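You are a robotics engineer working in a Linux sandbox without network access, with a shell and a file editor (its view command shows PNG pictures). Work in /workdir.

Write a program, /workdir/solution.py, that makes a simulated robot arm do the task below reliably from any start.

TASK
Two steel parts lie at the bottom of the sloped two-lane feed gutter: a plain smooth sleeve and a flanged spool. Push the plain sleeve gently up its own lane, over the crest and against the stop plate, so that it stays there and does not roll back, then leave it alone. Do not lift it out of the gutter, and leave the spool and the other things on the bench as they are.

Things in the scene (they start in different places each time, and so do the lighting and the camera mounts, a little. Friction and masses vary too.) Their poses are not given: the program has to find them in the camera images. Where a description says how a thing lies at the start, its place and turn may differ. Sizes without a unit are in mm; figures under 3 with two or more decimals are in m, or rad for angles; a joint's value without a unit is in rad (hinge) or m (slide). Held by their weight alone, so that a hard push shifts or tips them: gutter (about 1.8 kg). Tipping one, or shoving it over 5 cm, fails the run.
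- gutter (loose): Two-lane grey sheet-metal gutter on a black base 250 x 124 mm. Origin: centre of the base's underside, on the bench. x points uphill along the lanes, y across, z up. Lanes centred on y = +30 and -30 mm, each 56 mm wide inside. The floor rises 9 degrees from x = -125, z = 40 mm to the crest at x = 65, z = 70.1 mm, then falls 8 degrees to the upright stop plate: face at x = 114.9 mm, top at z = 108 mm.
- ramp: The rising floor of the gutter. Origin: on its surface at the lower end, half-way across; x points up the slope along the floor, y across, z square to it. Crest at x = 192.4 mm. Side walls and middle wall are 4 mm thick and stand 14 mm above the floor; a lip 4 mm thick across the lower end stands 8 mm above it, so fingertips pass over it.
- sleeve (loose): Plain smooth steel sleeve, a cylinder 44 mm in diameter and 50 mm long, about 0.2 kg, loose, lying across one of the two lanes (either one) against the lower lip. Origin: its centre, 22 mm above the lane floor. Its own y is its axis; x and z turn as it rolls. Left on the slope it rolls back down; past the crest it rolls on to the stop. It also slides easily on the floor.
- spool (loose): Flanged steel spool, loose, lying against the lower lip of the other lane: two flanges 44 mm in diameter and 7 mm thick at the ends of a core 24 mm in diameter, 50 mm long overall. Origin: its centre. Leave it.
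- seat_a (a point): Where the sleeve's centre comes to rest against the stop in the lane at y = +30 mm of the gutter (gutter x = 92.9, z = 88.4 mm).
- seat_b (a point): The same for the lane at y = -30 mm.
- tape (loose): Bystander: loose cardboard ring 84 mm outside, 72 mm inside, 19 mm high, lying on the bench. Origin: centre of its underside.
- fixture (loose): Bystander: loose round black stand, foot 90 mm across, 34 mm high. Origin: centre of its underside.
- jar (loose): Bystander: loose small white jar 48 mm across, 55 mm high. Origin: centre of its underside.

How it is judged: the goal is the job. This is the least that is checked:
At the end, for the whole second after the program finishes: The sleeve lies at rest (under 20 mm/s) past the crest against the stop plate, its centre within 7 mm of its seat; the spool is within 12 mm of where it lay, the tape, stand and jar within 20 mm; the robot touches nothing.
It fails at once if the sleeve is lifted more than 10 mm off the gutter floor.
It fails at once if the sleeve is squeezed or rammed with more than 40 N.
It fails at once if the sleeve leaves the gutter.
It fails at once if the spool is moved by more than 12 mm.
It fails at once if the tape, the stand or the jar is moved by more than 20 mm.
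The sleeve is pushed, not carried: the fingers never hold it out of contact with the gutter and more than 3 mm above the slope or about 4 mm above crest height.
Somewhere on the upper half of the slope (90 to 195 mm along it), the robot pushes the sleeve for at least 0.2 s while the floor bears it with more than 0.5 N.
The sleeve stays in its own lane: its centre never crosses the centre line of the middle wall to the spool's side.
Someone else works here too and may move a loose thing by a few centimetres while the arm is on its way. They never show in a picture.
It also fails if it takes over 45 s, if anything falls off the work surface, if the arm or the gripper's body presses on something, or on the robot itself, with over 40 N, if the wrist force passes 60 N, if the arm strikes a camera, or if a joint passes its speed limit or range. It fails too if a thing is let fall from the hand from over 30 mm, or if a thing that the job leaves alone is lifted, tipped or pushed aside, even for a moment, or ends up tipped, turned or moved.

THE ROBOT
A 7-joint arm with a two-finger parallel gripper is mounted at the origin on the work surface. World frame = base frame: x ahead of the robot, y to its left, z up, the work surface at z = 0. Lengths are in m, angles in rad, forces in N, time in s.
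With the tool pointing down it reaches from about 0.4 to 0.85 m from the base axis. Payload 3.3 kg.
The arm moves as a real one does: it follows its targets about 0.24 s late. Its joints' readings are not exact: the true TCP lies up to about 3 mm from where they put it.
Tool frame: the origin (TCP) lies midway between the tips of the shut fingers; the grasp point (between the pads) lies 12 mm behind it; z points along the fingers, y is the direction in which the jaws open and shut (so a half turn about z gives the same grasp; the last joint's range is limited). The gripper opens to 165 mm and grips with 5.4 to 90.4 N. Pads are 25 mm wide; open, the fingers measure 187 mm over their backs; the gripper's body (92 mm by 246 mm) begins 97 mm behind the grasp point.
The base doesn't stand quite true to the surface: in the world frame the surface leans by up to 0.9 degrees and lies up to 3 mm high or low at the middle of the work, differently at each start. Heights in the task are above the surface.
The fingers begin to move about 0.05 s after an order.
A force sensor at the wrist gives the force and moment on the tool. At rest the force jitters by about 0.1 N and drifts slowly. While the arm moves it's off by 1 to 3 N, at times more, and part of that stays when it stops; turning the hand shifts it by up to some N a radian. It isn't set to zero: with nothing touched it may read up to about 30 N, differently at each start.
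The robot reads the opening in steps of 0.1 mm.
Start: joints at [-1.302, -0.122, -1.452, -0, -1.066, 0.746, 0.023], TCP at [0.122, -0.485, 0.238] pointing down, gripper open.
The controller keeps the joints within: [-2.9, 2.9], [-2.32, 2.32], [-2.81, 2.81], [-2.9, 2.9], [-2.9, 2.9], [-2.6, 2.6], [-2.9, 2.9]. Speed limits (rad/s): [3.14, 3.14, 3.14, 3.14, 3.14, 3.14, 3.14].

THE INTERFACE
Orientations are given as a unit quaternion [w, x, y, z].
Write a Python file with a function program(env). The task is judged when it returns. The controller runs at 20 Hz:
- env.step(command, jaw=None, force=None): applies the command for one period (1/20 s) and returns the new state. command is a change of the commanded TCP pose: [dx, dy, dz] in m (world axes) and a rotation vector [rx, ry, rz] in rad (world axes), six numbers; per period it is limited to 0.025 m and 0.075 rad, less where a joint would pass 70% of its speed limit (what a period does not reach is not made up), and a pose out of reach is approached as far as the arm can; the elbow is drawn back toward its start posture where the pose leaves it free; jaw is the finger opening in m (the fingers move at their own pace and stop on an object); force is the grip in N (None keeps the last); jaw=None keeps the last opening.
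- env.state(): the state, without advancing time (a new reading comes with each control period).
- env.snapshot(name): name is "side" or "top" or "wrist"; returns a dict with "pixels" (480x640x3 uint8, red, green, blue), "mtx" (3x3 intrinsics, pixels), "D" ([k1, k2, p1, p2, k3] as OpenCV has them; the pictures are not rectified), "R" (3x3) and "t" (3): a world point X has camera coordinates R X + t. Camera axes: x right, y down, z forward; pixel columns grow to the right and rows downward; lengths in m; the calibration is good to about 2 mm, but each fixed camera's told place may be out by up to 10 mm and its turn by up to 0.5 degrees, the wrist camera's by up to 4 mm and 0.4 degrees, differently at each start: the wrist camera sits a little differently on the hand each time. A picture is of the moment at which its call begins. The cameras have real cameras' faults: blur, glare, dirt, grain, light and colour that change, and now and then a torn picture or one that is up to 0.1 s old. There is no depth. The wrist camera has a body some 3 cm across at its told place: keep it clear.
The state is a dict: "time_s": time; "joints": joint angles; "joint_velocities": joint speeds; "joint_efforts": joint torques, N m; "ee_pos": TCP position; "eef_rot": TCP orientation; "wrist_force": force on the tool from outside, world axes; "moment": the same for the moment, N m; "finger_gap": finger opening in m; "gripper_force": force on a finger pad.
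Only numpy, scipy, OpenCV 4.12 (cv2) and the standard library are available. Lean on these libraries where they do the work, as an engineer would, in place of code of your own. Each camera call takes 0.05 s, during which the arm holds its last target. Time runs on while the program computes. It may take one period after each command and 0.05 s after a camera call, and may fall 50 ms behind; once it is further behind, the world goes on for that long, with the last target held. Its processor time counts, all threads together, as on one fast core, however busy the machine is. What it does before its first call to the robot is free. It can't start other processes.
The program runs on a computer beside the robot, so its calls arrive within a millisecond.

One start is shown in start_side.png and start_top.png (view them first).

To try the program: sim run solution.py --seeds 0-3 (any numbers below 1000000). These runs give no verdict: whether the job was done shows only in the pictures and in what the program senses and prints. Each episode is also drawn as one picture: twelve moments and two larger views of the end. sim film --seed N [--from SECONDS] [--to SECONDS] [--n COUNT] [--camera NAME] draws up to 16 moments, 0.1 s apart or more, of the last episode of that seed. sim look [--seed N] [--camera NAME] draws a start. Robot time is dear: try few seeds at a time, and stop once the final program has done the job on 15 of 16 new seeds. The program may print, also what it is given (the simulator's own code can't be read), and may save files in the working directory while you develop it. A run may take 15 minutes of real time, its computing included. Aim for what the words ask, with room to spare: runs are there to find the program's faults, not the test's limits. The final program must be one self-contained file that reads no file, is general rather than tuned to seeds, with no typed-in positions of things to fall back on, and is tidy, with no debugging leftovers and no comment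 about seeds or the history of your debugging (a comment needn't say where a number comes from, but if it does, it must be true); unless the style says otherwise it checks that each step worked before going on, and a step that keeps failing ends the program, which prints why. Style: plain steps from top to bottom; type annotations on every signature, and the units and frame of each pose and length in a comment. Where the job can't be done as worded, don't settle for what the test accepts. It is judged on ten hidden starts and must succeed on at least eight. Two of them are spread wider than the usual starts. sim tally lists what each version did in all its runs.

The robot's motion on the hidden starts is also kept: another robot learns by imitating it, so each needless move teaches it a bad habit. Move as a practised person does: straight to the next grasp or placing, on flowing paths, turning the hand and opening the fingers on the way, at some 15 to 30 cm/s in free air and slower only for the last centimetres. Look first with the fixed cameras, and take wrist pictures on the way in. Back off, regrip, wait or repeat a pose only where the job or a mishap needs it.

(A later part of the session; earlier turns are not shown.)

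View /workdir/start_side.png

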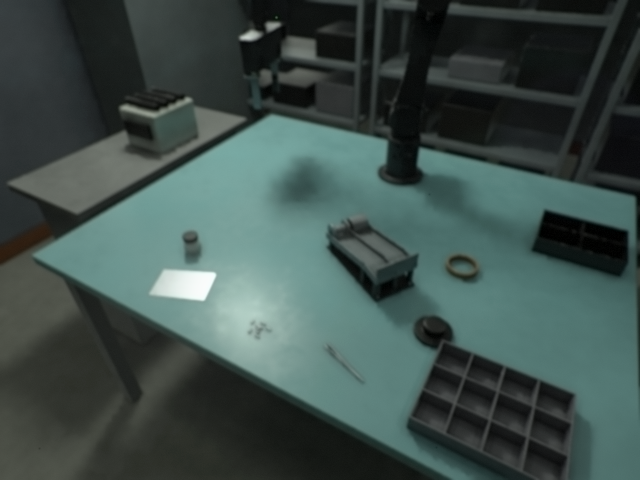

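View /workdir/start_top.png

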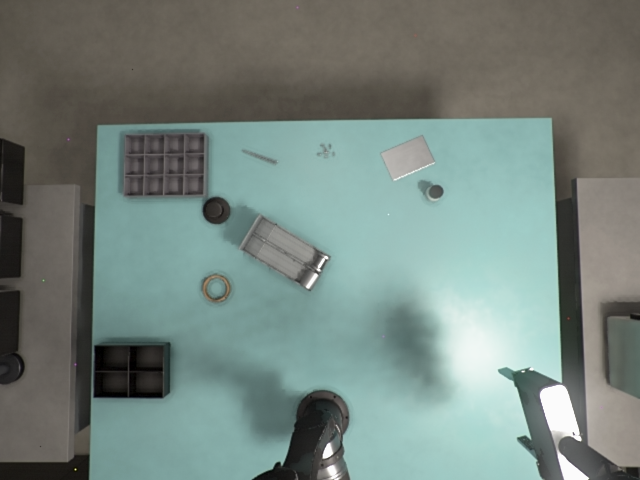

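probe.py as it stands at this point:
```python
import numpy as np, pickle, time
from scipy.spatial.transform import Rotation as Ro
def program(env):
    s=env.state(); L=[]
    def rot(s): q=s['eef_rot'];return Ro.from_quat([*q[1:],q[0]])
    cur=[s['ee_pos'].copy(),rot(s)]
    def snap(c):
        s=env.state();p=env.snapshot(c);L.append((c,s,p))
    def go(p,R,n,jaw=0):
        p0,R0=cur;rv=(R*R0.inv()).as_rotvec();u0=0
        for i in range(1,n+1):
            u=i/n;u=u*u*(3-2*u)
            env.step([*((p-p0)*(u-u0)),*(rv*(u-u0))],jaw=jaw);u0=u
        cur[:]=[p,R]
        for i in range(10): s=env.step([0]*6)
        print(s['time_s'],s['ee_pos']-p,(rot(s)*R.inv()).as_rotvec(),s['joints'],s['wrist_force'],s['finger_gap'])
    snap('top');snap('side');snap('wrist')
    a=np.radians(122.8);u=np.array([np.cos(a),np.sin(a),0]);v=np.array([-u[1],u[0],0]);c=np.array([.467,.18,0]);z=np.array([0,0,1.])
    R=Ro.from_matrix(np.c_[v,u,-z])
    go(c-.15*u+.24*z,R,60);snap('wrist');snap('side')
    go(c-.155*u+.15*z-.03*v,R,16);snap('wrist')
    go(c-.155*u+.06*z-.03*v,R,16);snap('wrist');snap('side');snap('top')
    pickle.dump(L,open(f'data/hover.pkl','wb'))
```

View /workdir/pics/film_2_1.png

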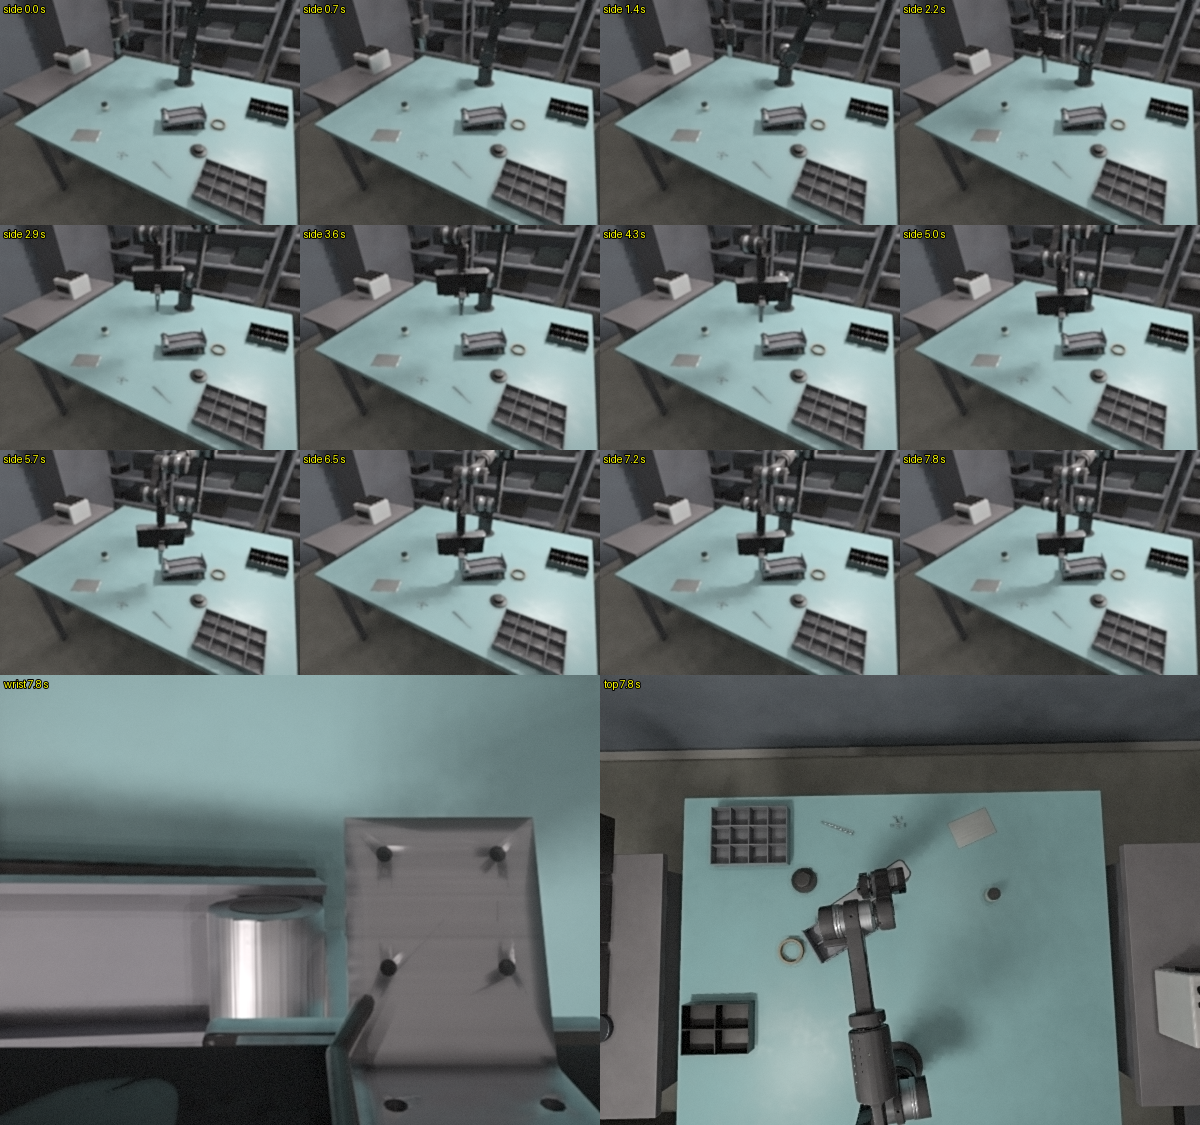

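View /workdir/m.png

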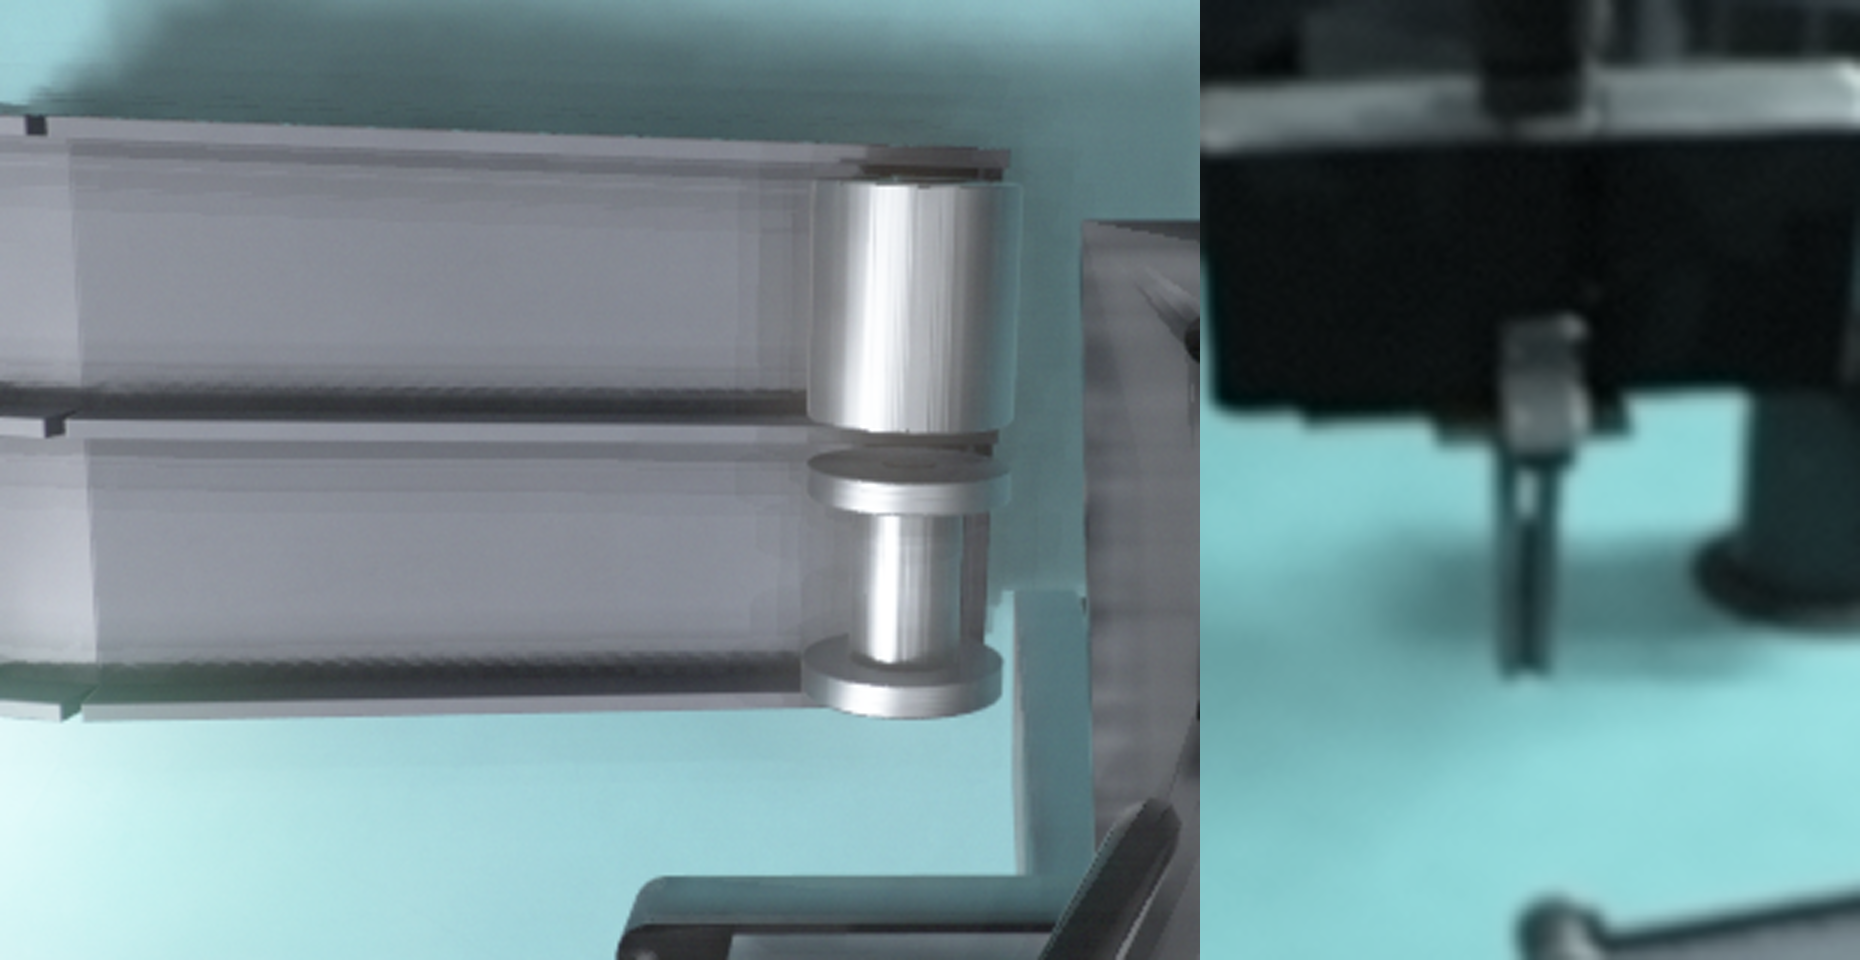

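```bash
cd /workdir; rm data/p_*; cat > probe.py <<'E'
import pickle, glob
def program(env):
    d={c:env.snapshot(c) for c in ('top','side','wrist')}
    pickle.dump(d,open(f'data/p_{time.time_ns()}.pkl','wb'))
import time
E
sim run probe.py --seeds 2-13 | tail -3; python -c "
import cv2,numpy as np,pickle,glob
D=[pickle.load(open(f,'rb')) for f in sorted(glob.glob('data/p_*'))]
print(len(D))
for c in ('top','side','wrist'):
  I=[cv2.resize(d[c]['pixels'][...,::-1],(480,360),interpolation=cv2.INTER_AREA) for d in D]
  cv2.imwrite(c+'.png',np.vstack([np.hstack(I[i:i+4]) for i in (0,4,8)]))
for d in D: w=d['wrist'];print(np.round(-w['R'].T@w['t'],4),w['R'][2].round(3),w['mtx'][0],w['D'][0])
"
```

View /workdir/top.png

View /workdir/side.png

View /workdir/wrist.png

```text
seed 13: ran (1.45 s)
  peaks (forces smoothed over 0.04 s; joint_speed as a share of its limit): {'wrist_N': 0.05, 'joint_speed': 0.0}
12 run
12
[ 0.1602 -0.5418  0.4445] [-0.049  0.2   -0.979] [608.6   0.  311.6] 0.0161
[ 0.1605 -0.541   0.4443] [-0.049  0.205 -0.978] [608.6   0.  311.6] 0.0161
[ 0.1601 -0.5411  0.4443] [-0.05   0.204 -0.978] [608.6   0.  311.6] 0.0161
[ 0.1587 -0.5423  0.4445] [-0.046  0.201 -0.979] [608.6   0.  311.6] 0.0161
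[ 0.1596 -0.5419  0.4445] [-0.047  0.202 -0.978] [608.6   0.  311.6] 0.0161
[ 0.1605 -0.541   0.4443] [-0.049  0.205 -0.978] [608.6   0.  311.6] 0.0161
[ 0.1592 -0.5422  0.4445] [-0.048  0.2   -0.979] [608.6   0.  311.6] 0.0161
[ 0.1593 -0.5421  0.4445] [-0.049  0.2   -0.979] [608.6   0.  311.6] 0.0161
[ 0.1591 -0.5418  0.4458] [-0.049  0.202 -0.978] [608.6   0.  311.6] 0.0161
[ 0.1603 -0.5418  0.4445] [-0.049  0.2   -0.979] [608.6   0.  311.6] 0.0161
[ 0.1602 -0.5418  0.4445] [-0.049  0.2   -0.979] [608.6   0.  311.6] 0.0161
[ 0.1592 -0.5419  0.4445] [-0.049  0.202 -0.978] [608.6   0.  311.6] 0.0161
```

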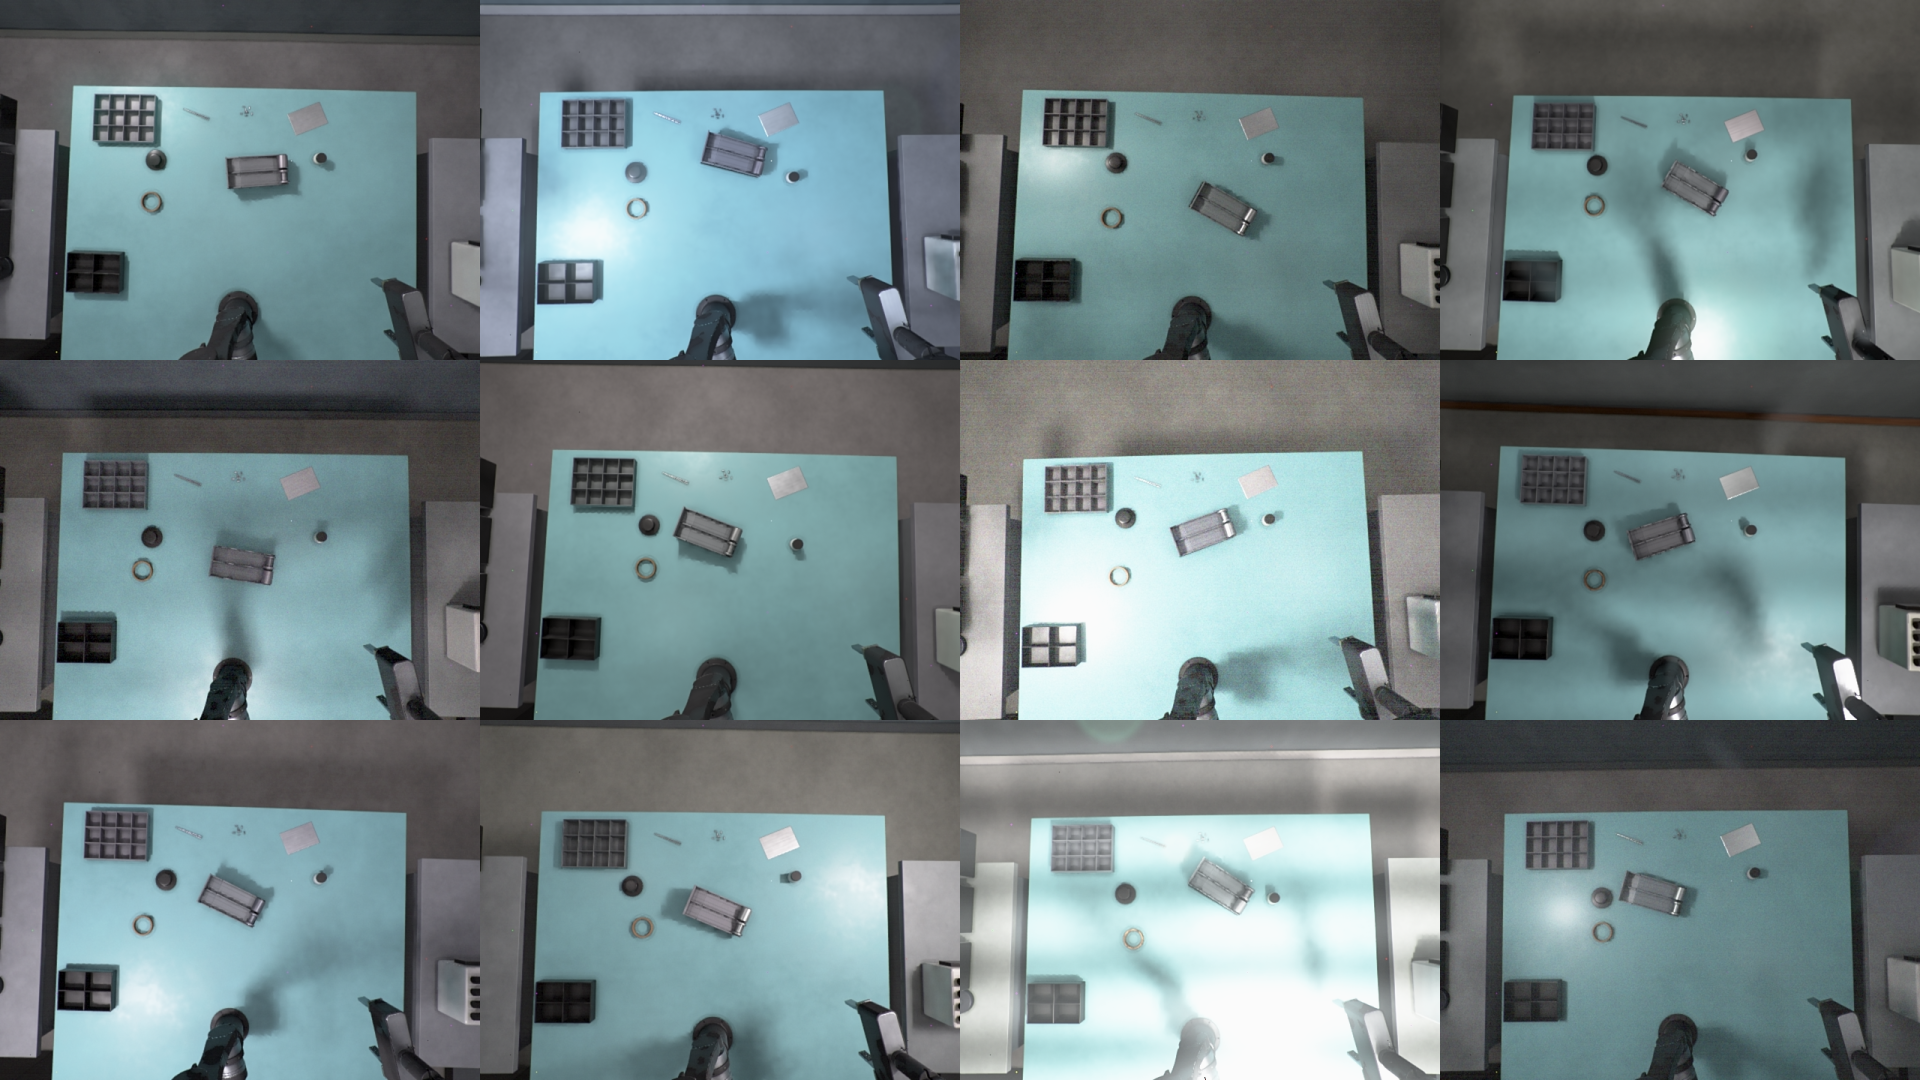

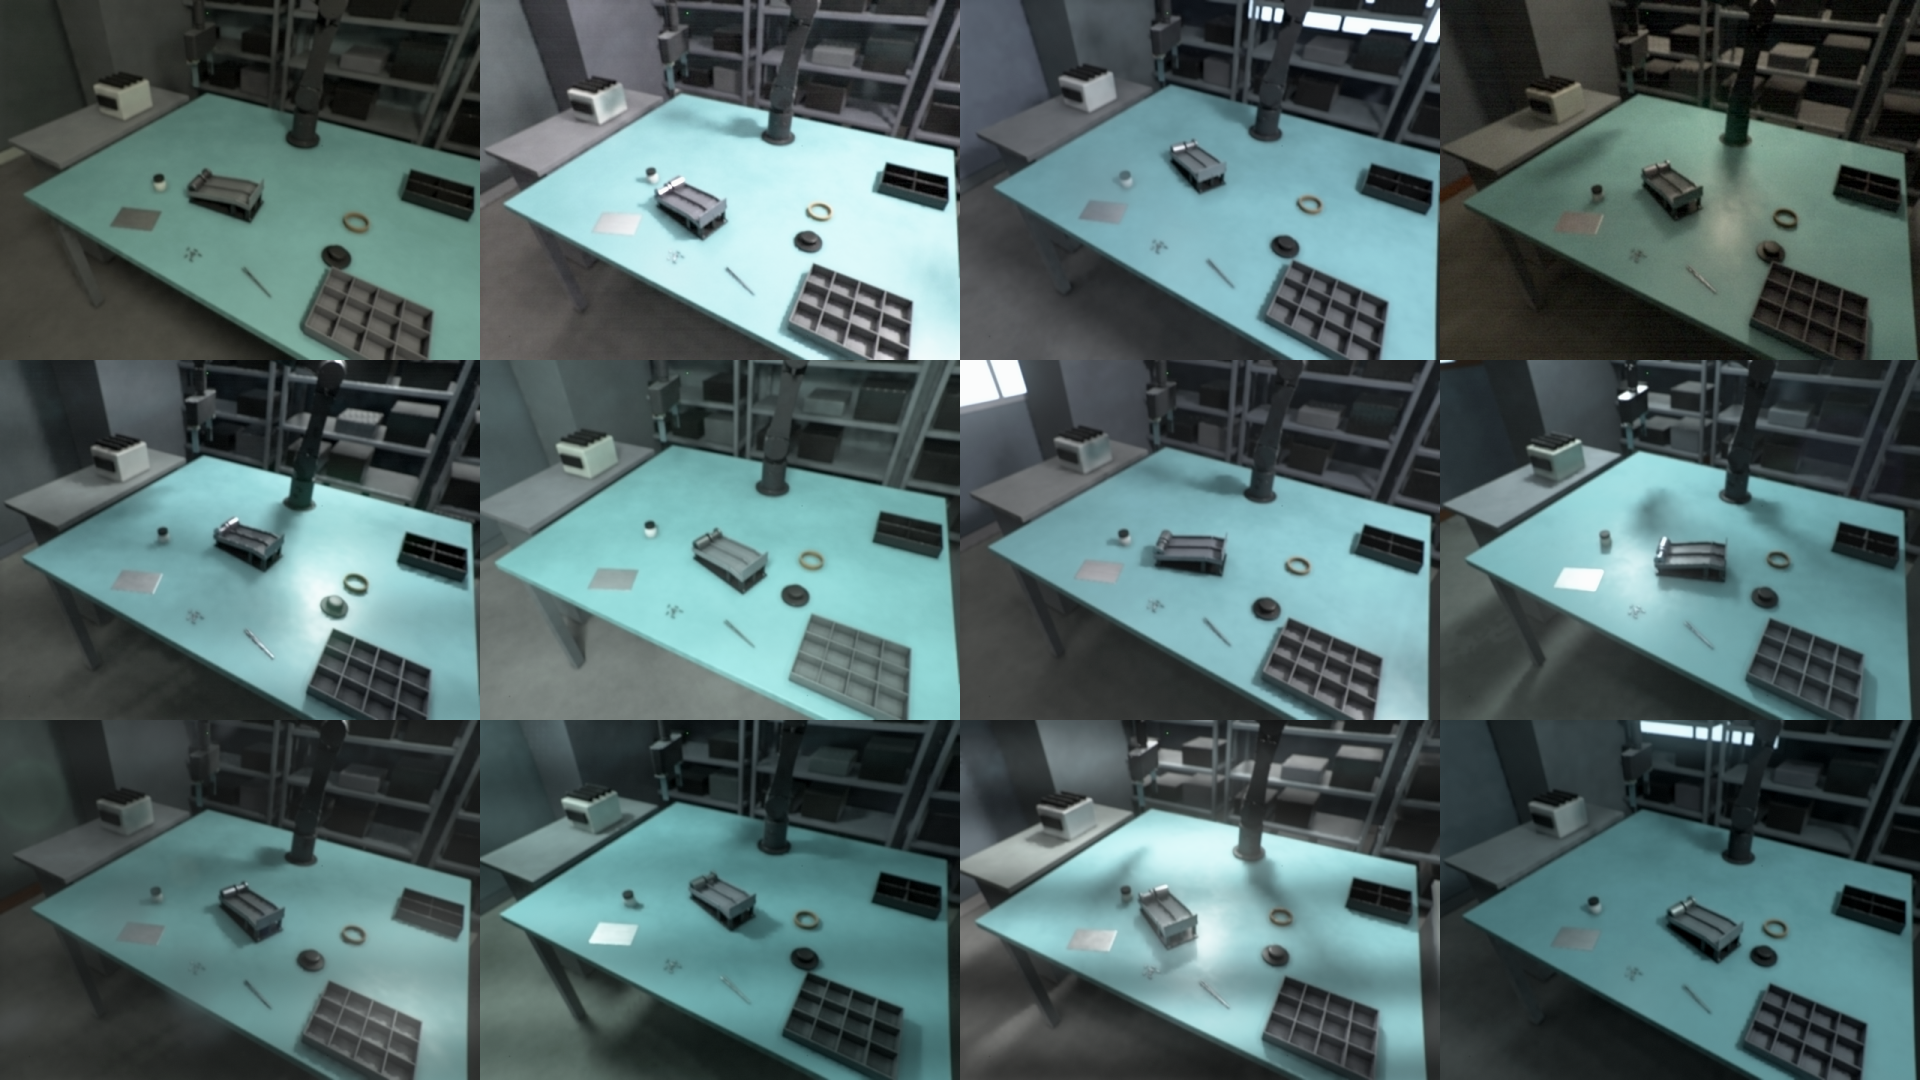

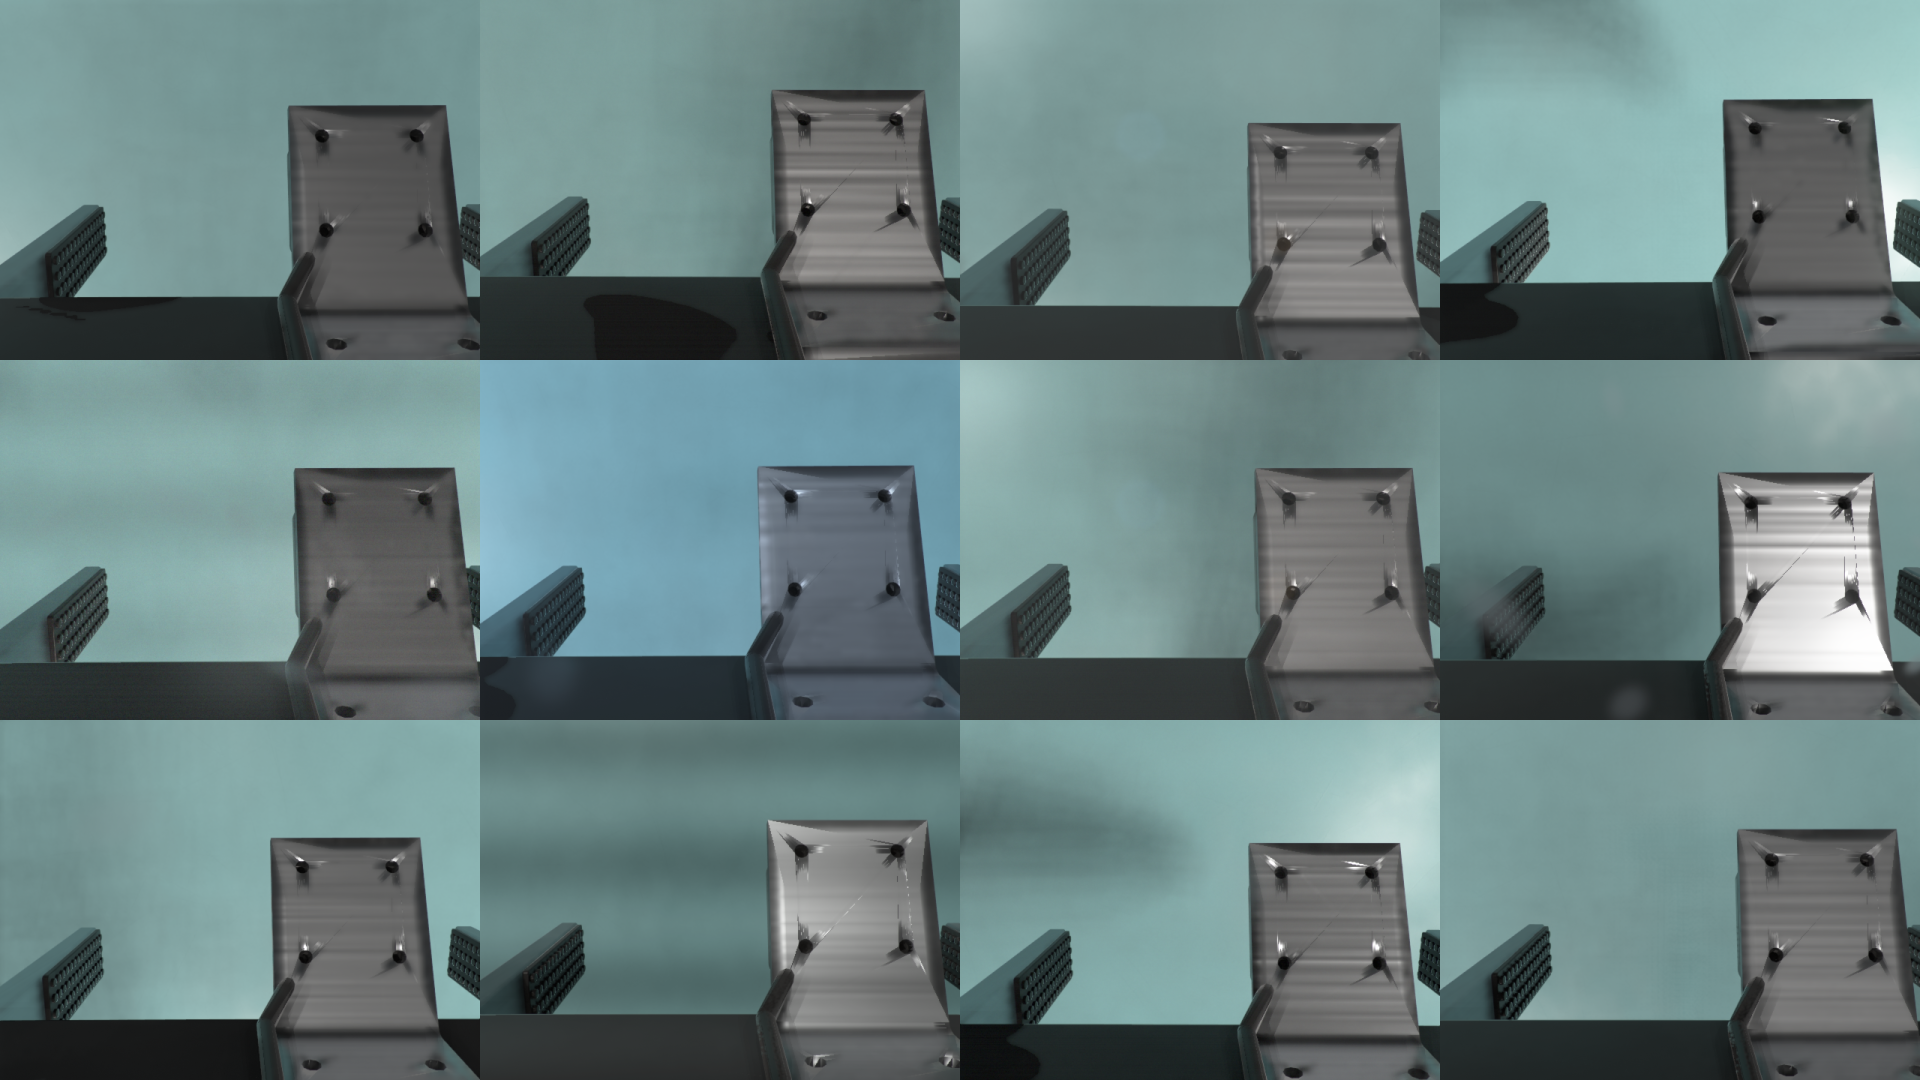

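```bash
cd /workdir; cat > t1.py <<'E'
import cv2,numpy as np,pickle,glob
D=[pickle.load(open(f,'rb')) for f in sorted(glob.glob('data/p_*'))]
L=pickle.load(open('data/hover.pkl','rb'))
def f(p,k):
    x=np.log(cv2.GaussianBlur(p.astype(np.float32),(0,0),1)+15);g=(x[...,1]+x[...,2])/2-k*x[...,0]
    return np.clip(200+(g-np.percentile(g,70))*400,0,255).astype(np.uint8)
cv2.imwrite('m.png',np.vstack([np.hstack([f(D[i]['top']['pixels'],.7) for i in (6,10,3)]),np.hstack([f(L[i][2]['pixels'],.9) for i in (3,5,6)])]))
E
python t1.py
```

View /workdir/m.png

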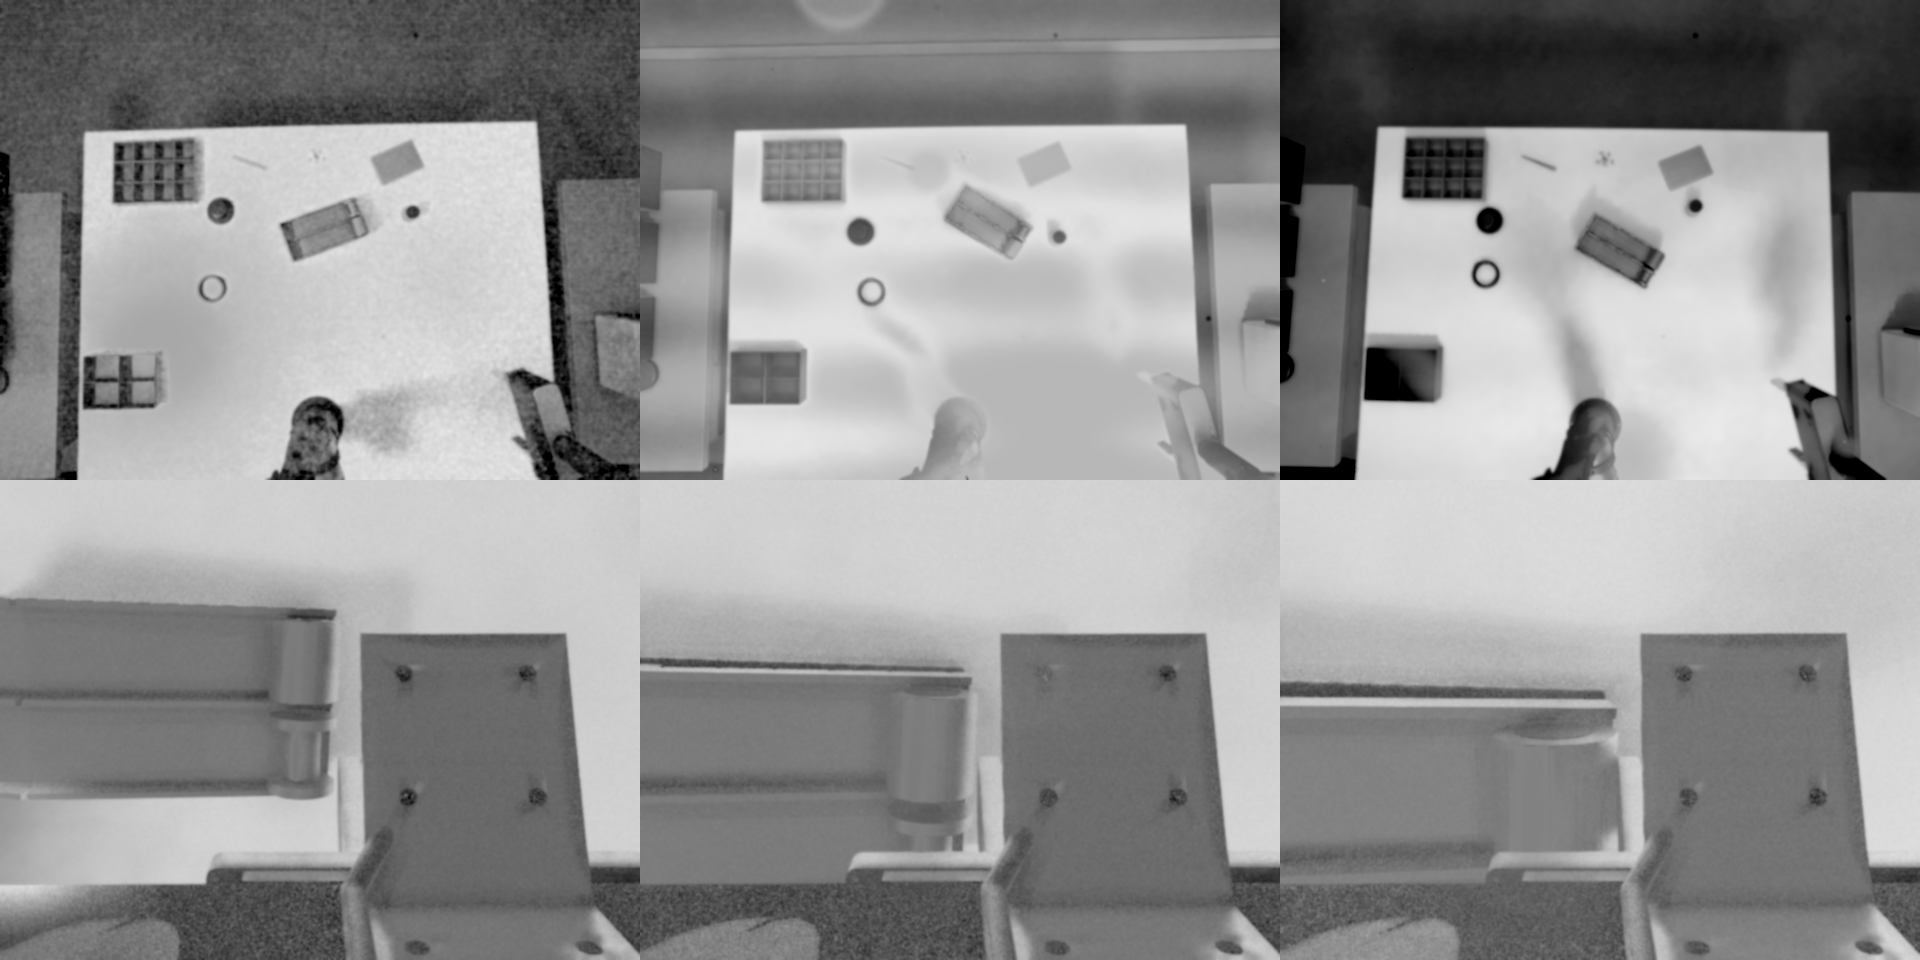

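```bash
cd /workdir; cat > vis.py <<'E'
"""Push the plain sleeve up its lane of the feed gutter, over the crest and on to the stop plate.

The gutter is found by matching its outline, first in the fixed cameras and then in wrist
pictures taken on the way in. The back of the shut fingers pushes the sleeve.

Lengths are in m and angles in rad. Frames:
  world   the robot's base: x ahead, y left, z up, bench at z = 0
  gutter  centre of the base's underside: x uphill, y across, z up
  tool    the TCP: z along the fingers, y along the jaws' travel
"""
from dataclasses import dataclass
from typing import Any, Callable

import cv2
import numpy as np
from scipy.spatial.transform import Rotation

# The gutter and its parts: m, gutter frame.
LANES = (0.030, -0.030)            # y of the lanes' centres
HALF_WIDTH = 0.062                 # y of the outer faces
FOOT_X, CREST_X, STOP_X, END_X = -0.125, 0.065, 0.1149, 0.125
FOOT_Z, CREST_Z, STOP_Z, STOP_TOP_Z = 0.040, 0.0701, 0.0631, 0.108
WALL_HEIGHT = 0.014
RADIUS = 0.022                     # of the sleeve and of the spool's flanges
REST_X, SEAT_X = -0.1077, 0.0929   # x of a part's centre against the lip and against the stop

# The part of the wrist picture that the hand does not hide: pixels from the top left corner.
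WRIST_CLEAR = (0, 0, 332, 332)


@dataclass(frozen=True)
class Gutter:
    """The gutter's pose on the bench: origin (m, world) and heading of uphill (rad about world z)."""
    x: float
    y: float
    yaw: float

    def axes(self) -> np.ndarray:
        """Rotation matrix from gutter axes to world axes."""
        c, s = np.cos(self.yaw), np.sin(self.yaw)
        return np.array([[c, -s, 0.0], [s, c, 0.0], [0.0, 0.0, 1.0]])

    def to_world(self, points: Any) -> np.ndarray:
        """Points (m) from the gutter frame to the world frame."""
        return np.asarray(points) @ self.axes().T + [self.x, self.y, 0.0]

    def to_local(self, points: Any) -> np.ndarray:
        """Points (m) from the world frame to the gutter frame."""
        return (np.asarray(points) - [self.x, self.y, 0.0]) @ self.axes()


def gutter_through(local: np.ndarray, world: np.ndarray, yaw: float) -> Gutter:
    """The pose of that yaw which puts a point `local` (m, gutter) over `world` (m, world)."""
    x, y, _ = world - Gutter(0.0, 0.0, yaw).to_world(local)
    return Gutter(x, y, yaw)


def floor_z(x: Any) -> Any:
    """Height of a lane's floor at x (m, gutter)."""
    return np.interp(x, [FOOT_X, CREST_X, STOP_X], [FOOT_Z, CREST_Z, STOP_Z])


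def centre_z(x: Any) -> Any:
    """Height of the centre of a part that lies at x (m, gutter)."""
    return floor_z(x) + RADIUS * 1.012


def prism(profile: Any, half_width: float) -> np.ndarray:
    """Corners (m, gutter) of a convex x-z profile drawn out across the gutter."""
    return np.array([(x, y, z) for x, z in profile for y in (-half_width, half_width)])


# Convex solids that together cast the outline: the walled ramp, the stop plate, the two parts.
SOLIDS = (
    prism([(FOOT_X, 0.0), (FOOT_X - 0.002, FOOT_Z + WALL_HEIGHT), (CREST_X, CREST_Z + WALL_HEIGHT),
           (STOP_X, STOP_Z + WALL_HEIGHT), (END_X, 0.0)], HALF_WIDTH),
    prism([(x, z) for x in (STOP_X, STOP_X + 0.006) for z in (STOP_Z, STOP_TOP_Z)], HALF_WIDTH),
    prism([(REST_X + 0.9 * RADIUS * np.cos(a), centre_z(REST_X) + RADIUS * np.sin(a))
           for a in np.arange(12) * np.pi / 6], 0.055),
)


# ---------------------------------------------------------------- seeing

class View:
    """One camera picture with its calibration."""

    def __init__(self, snapshot: dict) -> None:
        self.pixels = snapshot["pixels"]
        self.mtx, self.dist, self.R, self.t = (
            np.asarray(snapshot[key], float) for key in ("mtx", "D", "R", "t"))
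        self.rvec = cv2.Rodrigues(self.R)[0]

    def project(self, points: np.ndarray) -> np.ndarray:
        """Pixels (column, row) of points (m, world)."""
        pixels, _ = cv2.projectPoints(points.reshape(-1, 3), self.rvec, self.t, self.mtx, self.dist)
        return pixels.reshape(*points.shape[:-1], 2)

    def point_at(self, pixel: Any, z: float) -> np.ndarray:
        """The point (m, world) at height z that a pixel shows."""
        flat = cv2.undistortPoints(np.array([[pixel]], float), self.mtx, self.dist)[0, 0]
        eye, ray = -self.R.T @ self.t, self.R.T @ [*flat, 1.0]
        return eye + ray * (z - eye[2]) / ray[2]


def edges_of(image: np.ndarray) -> np.ndarray:
    """Signed gradient (per pixel) of a one-channel image, as two channels."""
    smooth = cv2.GaussianBlur(image, (0, 0), 1.0)
    return cv2.merge([cv2.Sobel(smooth, cv2.CV_32F, 1, 0), cv2.Sobel(smooth, cv2.CV_32F, 0, 1)]) / 8


def bench_edges(pixels: np.ndarray) -> np.ndarray:
    """Edges that point from grey or black things to the blue-green bench, evened out in strength.

    The measure is mostly colour, so that shadows hardly show, with a little brightness for
    where glare has bleached the bench.
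    """
    red, green, blue = cv2.split(np.log(pixels.astype(np.float32) + 15.0))
    edges = edges_of((green + blue) / 2 - 0.8 * red)
    return edges / np.sqrt((edges ** 2).sum(axis=2, keepdims=True) + 0.04 ** 2)


def outline_edges(polygons: list[np.ndarray], width: int, height: int) -> np.ndarray:
    """Edges that point out of the union of the convex hulls of some sets of pixels."""
    canvas = np.full((2 * height, 2 * width), 255, np.uint8)
    for polygon in polygons:
        corners = np.round((2 * polygon + 0.5) * 16).astype(np.int32)
        cv2.fillConvexPoly(canvas, cv2.convexHull(corners), 0, shift=4)
    return edges_of(cv2.resize(canvas, (width, height), interpolation=cv2.INTER_AREA).astype(np.float32) / 255)


def match_outline(view: View, window: tuple[int, int, int, int], guess: Gutter, turns: np.ndarray,
                  reach: int, shrink: int) -> tuple[float, Gutter]:
    """Slide and turn the gutter's outline over a window (left, top, width, height; pixels).

    It tries the guess turned by each of `turns` (rad) and shifted by up to `reach` pixels, in the
    picture reduced `shrink` times. Returns the best correlation (at most 1) and its pose.
    """
    left, top, width, height = window
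    seen = bench_edges(cv2.resize(view.pixels[top:top + height, left:left + width],
                                  (width // shrink, height // shrink), interpolation=cv2.INTER_AREA))
    margin = reach // shrink
    pivot = np.array([-0.06, 0.0, 0.06])  # m, gutter: the middle of the lower half
    pivot_world = guess.to_world(pivot)
    found = []
    for turn in turns:
        pose = gutter_through(pivot, pivot_world, guess.yaw + turn)
        polygons = [(view.project(pose.to_world(solid)) - [left, top] + 0.5) / shrink - 0.5 + margin
                    for solid in SOLIDS]
        drawn = outline_edges(polygons, seen.shape[1] + 2 * margin, seen.shape[0] + 2 * margin)
        drawn[0:2 * margin + 1:1, 0] += 0
        scores = cv2.matchTemplate(drawn, seen, cv2.TM_CCORR_NORMED)
        _, score, _, corner = cv2.minMaxLoc(scores)
        found.append((score, pose.yaw, (margin - np.array(corner)) * shrink))
    score, yaw, shift = max(found, key=lambda item: item[0])
    return score, gutter_through(pivot, view.point_at(view.project(pivot_world) + shift, pivot[2]), yaw)


def window_around(view: View, gutter: Gutter, border: int) -> tuple[int, int, int, int]:
    """The window (left, top, width, height; pixels) that holds the gutter with a border."""
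    pixels = view.project(gutter.to_world(np.vstack(SOLIDS)))
    size = np.array(view.pixels.shape[1::-1])
    low = np.clip(pixels.min(axis=0) - border, 0, size - 16).astype(int)
    high = np.clip(pixels.max(axis=0) + border, low + 16, size).astype(int)
    return (*low, *(high - low))


def gutter_shapes(top: View, count: int) -> list[Gutter]:
    """The places within the arm's reach that look most like the gutter from above, either way round."""
    cell, height = 0.005, 0.07                        # m: the map's grid and its plane
    xs, ys = np.arange(0.10, 1.10, cell), np.arange(-0.70, 0.70, cell)  # m, world
    coarse = np.stack(np.meshgrid(xs[1::4] + cell / 2, ys[1::4] + cell / 2, [height]), axis=-1)[:, :, 0]
    where = cv2.resize(top.project(coarse).astype(np.float32), (len(xs), len(ys)))
    seen = bench_edges(cv2.remap(top.pixels, where, None, cv2.INTER_LINEAR, borderMode=cv2.BORDER_REPLICATE))
    half = 32                                         # cells: half the template's side
    yaws = np.radians(np.arange(0, 180, 6))
    corners = prism([(FOOT_X, 0.0), (END_X, 0.0)], HALF_WIDTH)
    scores = np.array([
        cv2.matchTemplate(seen, outline_edges([Gutter(0, 0, yaw).to_world(corners)[:, :2] / cell + half],
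                                              2 * half + 1, 2 * half + 1), cv2.TM_CCORR)
        for yaw in yaws])
    best, shapes = scores.max(axis=0), []
    for _ in range(count):
        column, row = cv2.minMaxLoc(best)[3]
        shapes.append(Gutter(xs[column + half], ys[row + half], yaws[scores[:, row, column].argmax()]))
        cv2.circle(best, (column, row), 20, 0.0, -1)
    return shapes
E
cat > t2.py <<'E'
import pickle,glob,time
from vis import *
cv2.setNumThreads(1)
D=[pickle.load(open(f,'rb')) for f in sorted(glob.glob('data/p_*'))]
L=pickle.load(open('data/hover.pkl','rb'));D.append({'top':L[0][2],'side':L[1][2]})
def draw(v,g,win=None,size=320):
    l,t,w,h=win or window_around(v,g,15);k=size/max(w,h)
    im=np.zeros((size,size,3),np.uint8);c=cv2.resize(v.pixels[t:t+h,l:l+w,::-1],None,fx=k,fy=k,interpolation=cv2.INTER_CUBIC)[:size,:size];im[:c.shape[0],:c.shape[1]]=c
    for s in SOLIDS: cv2.polylines(im,[cv2.convexHull(np.round((v.project(g.to_world(s))-[l,t]+.5)*k-.5).astype(np.int32))],True,(0,0,255))
    return im
if __name__=='__main__':
  T=[]
  for d in D:
    top,side=View(d['top']),View(d['side']);t0=time.time()
    S=gutter_shapes(top,3);t1=time.time();R=[]
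    for s in S:
        for fl in (0,np.pi):
            g=Gutter(s.x,s.y,s.yaw+fl)
            a,g=match_outline(top,window_around(top,g,8),g,np.radians([-4,-2,0,2,4]),4,1)
            b,g2=match_outline(side,window_around(side,g,12),g,[0],10,1)
            R.append((a,b,g,g2))
    print(' '.join(f'{a:.2f}/{b:.2f}' for a,b,*_ in R),round(t1-t0,3),round(time.time()-t1,3))
    a,b,g,g2=max(R,key=lambda r:r[0]+r[1]);print('   ',np.round([g.x,g.y,np.degrees(g.yaw),g2.x-g.x,g2.y-g.y],3))
    T+=[draw(top,g),draw(side,g2)]
  cv2.imwrite('m.png',np.vstack([np.hstack(T[i:i+6]) for i in range(0,24,6)]))
E
python t2.py
```

View /workdir/m.png

```text
0.74/0.55 0.71/0.44 0.39/0.14 0.37/0.21 0.32/0.29 0.35/0.28 0.105 0.059
    [ 5.82e-01 -7.00e-02  9.60e+01  3.00e-03  1.20e-02]
0.72/0.45 0.70/0.36 0.41/0.20 0.38/0.26 0.32/0.22 0.35/0.27 0.097 0.056
    [ 6.57e-01 -8.20e-02  7.60e+01  8.00e-03  2.00e-03]
0.71/0.54 0.70/0.43 0.38/0.23 0.36/0.25 0.41/0.21 0.41/0.23 0.095 0.055
    [ 4.58e-01 -1.19e-01  6.20e+01  2.30e-02  1.50e-02]
0.77/0.52 0.76/0.41 0.38/0.24 0.42/0.25 0.23/0.18 0.25/0.15 0.094 0.057
    [ 5.35e-01 -6.20e-02  6.00e+01  6.00e-03 -1.00e-02]
0.77/0.49 0.76/0.39 0.30/0.21 0.37/0.27 0.22/0.06 0.26/0.13 0.093 0.053
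    [ 4.69e-01 -3.70e-02  8.20e+01 -2.00e-03  1.30e-02]
0.71/0.57 0.72/0.47 0.32/0.35 0.41/0.34 0.31/0.17 0.32/0.16 0.091 0.057
    [ 5.9e-01  4.7e-02  7.2e+01 -5.0e-03  0.0e+00]
0.74/0.51 0.71/0.42 0.35/0.22 0.37/0.27 0.31/0.20 0.32/0.23 0.095 0.056
    [ 6.10e-01 -3.00e-02  1.08e+02  2.00e-03  5.00e-03]
0.78/0.51 0.76/0.46 0.34/0.35 0.43/0.38 0.21/0.26 0.22/0.14 0.094 0.055
    [ 5.76e-01  4.20e-02  1.10e+02 -1.00e-02 -9.00e-03]
0.72/0.55 0.73/0.45 0.33/0.20 0.39/0.30 0.43/0.32 0.48/0.29 0.092 0.055
    [ 5.4e-01  8.0e-03  6.6e+01 -9.0e-03  5.0e-03]
0.71/0.53 0.70/0.44 0.39/0.31 0.46/0.37 0.16/0.10 0.19/0.21 0.094 0.058
    [ 5.18e-01 -6.00e-03  6.80e+01 -7.00e-03 -1.70e-02]
0.72/0.54 0.70/0.46 0.34/0.13 0.41/0.27 0.30/0.19 0.30/0.18 0.095 0.057
    [ 6.15e-01 -9.00e-02  6.00e+01  1.90e-02 -8.00e-03]
0.70/0.45 0.72/0.40 0.46/0.26 0.43/0.25 0.36/0.18 0.35/0.19 0.094 0.055
    [ 5.96e-01  1.01e-01  7.40e+01 -3.40e-02 -1.50e-02]
0.61/0.44 0.65/0.42 0.35/0.31 0.37/0.28 0.41/0.27 0.41/0.29 0.092 0.057
    [ 4.7e-01  1.8e-01  3.0e+02 -4.0e-03 -2.1e-02]
```

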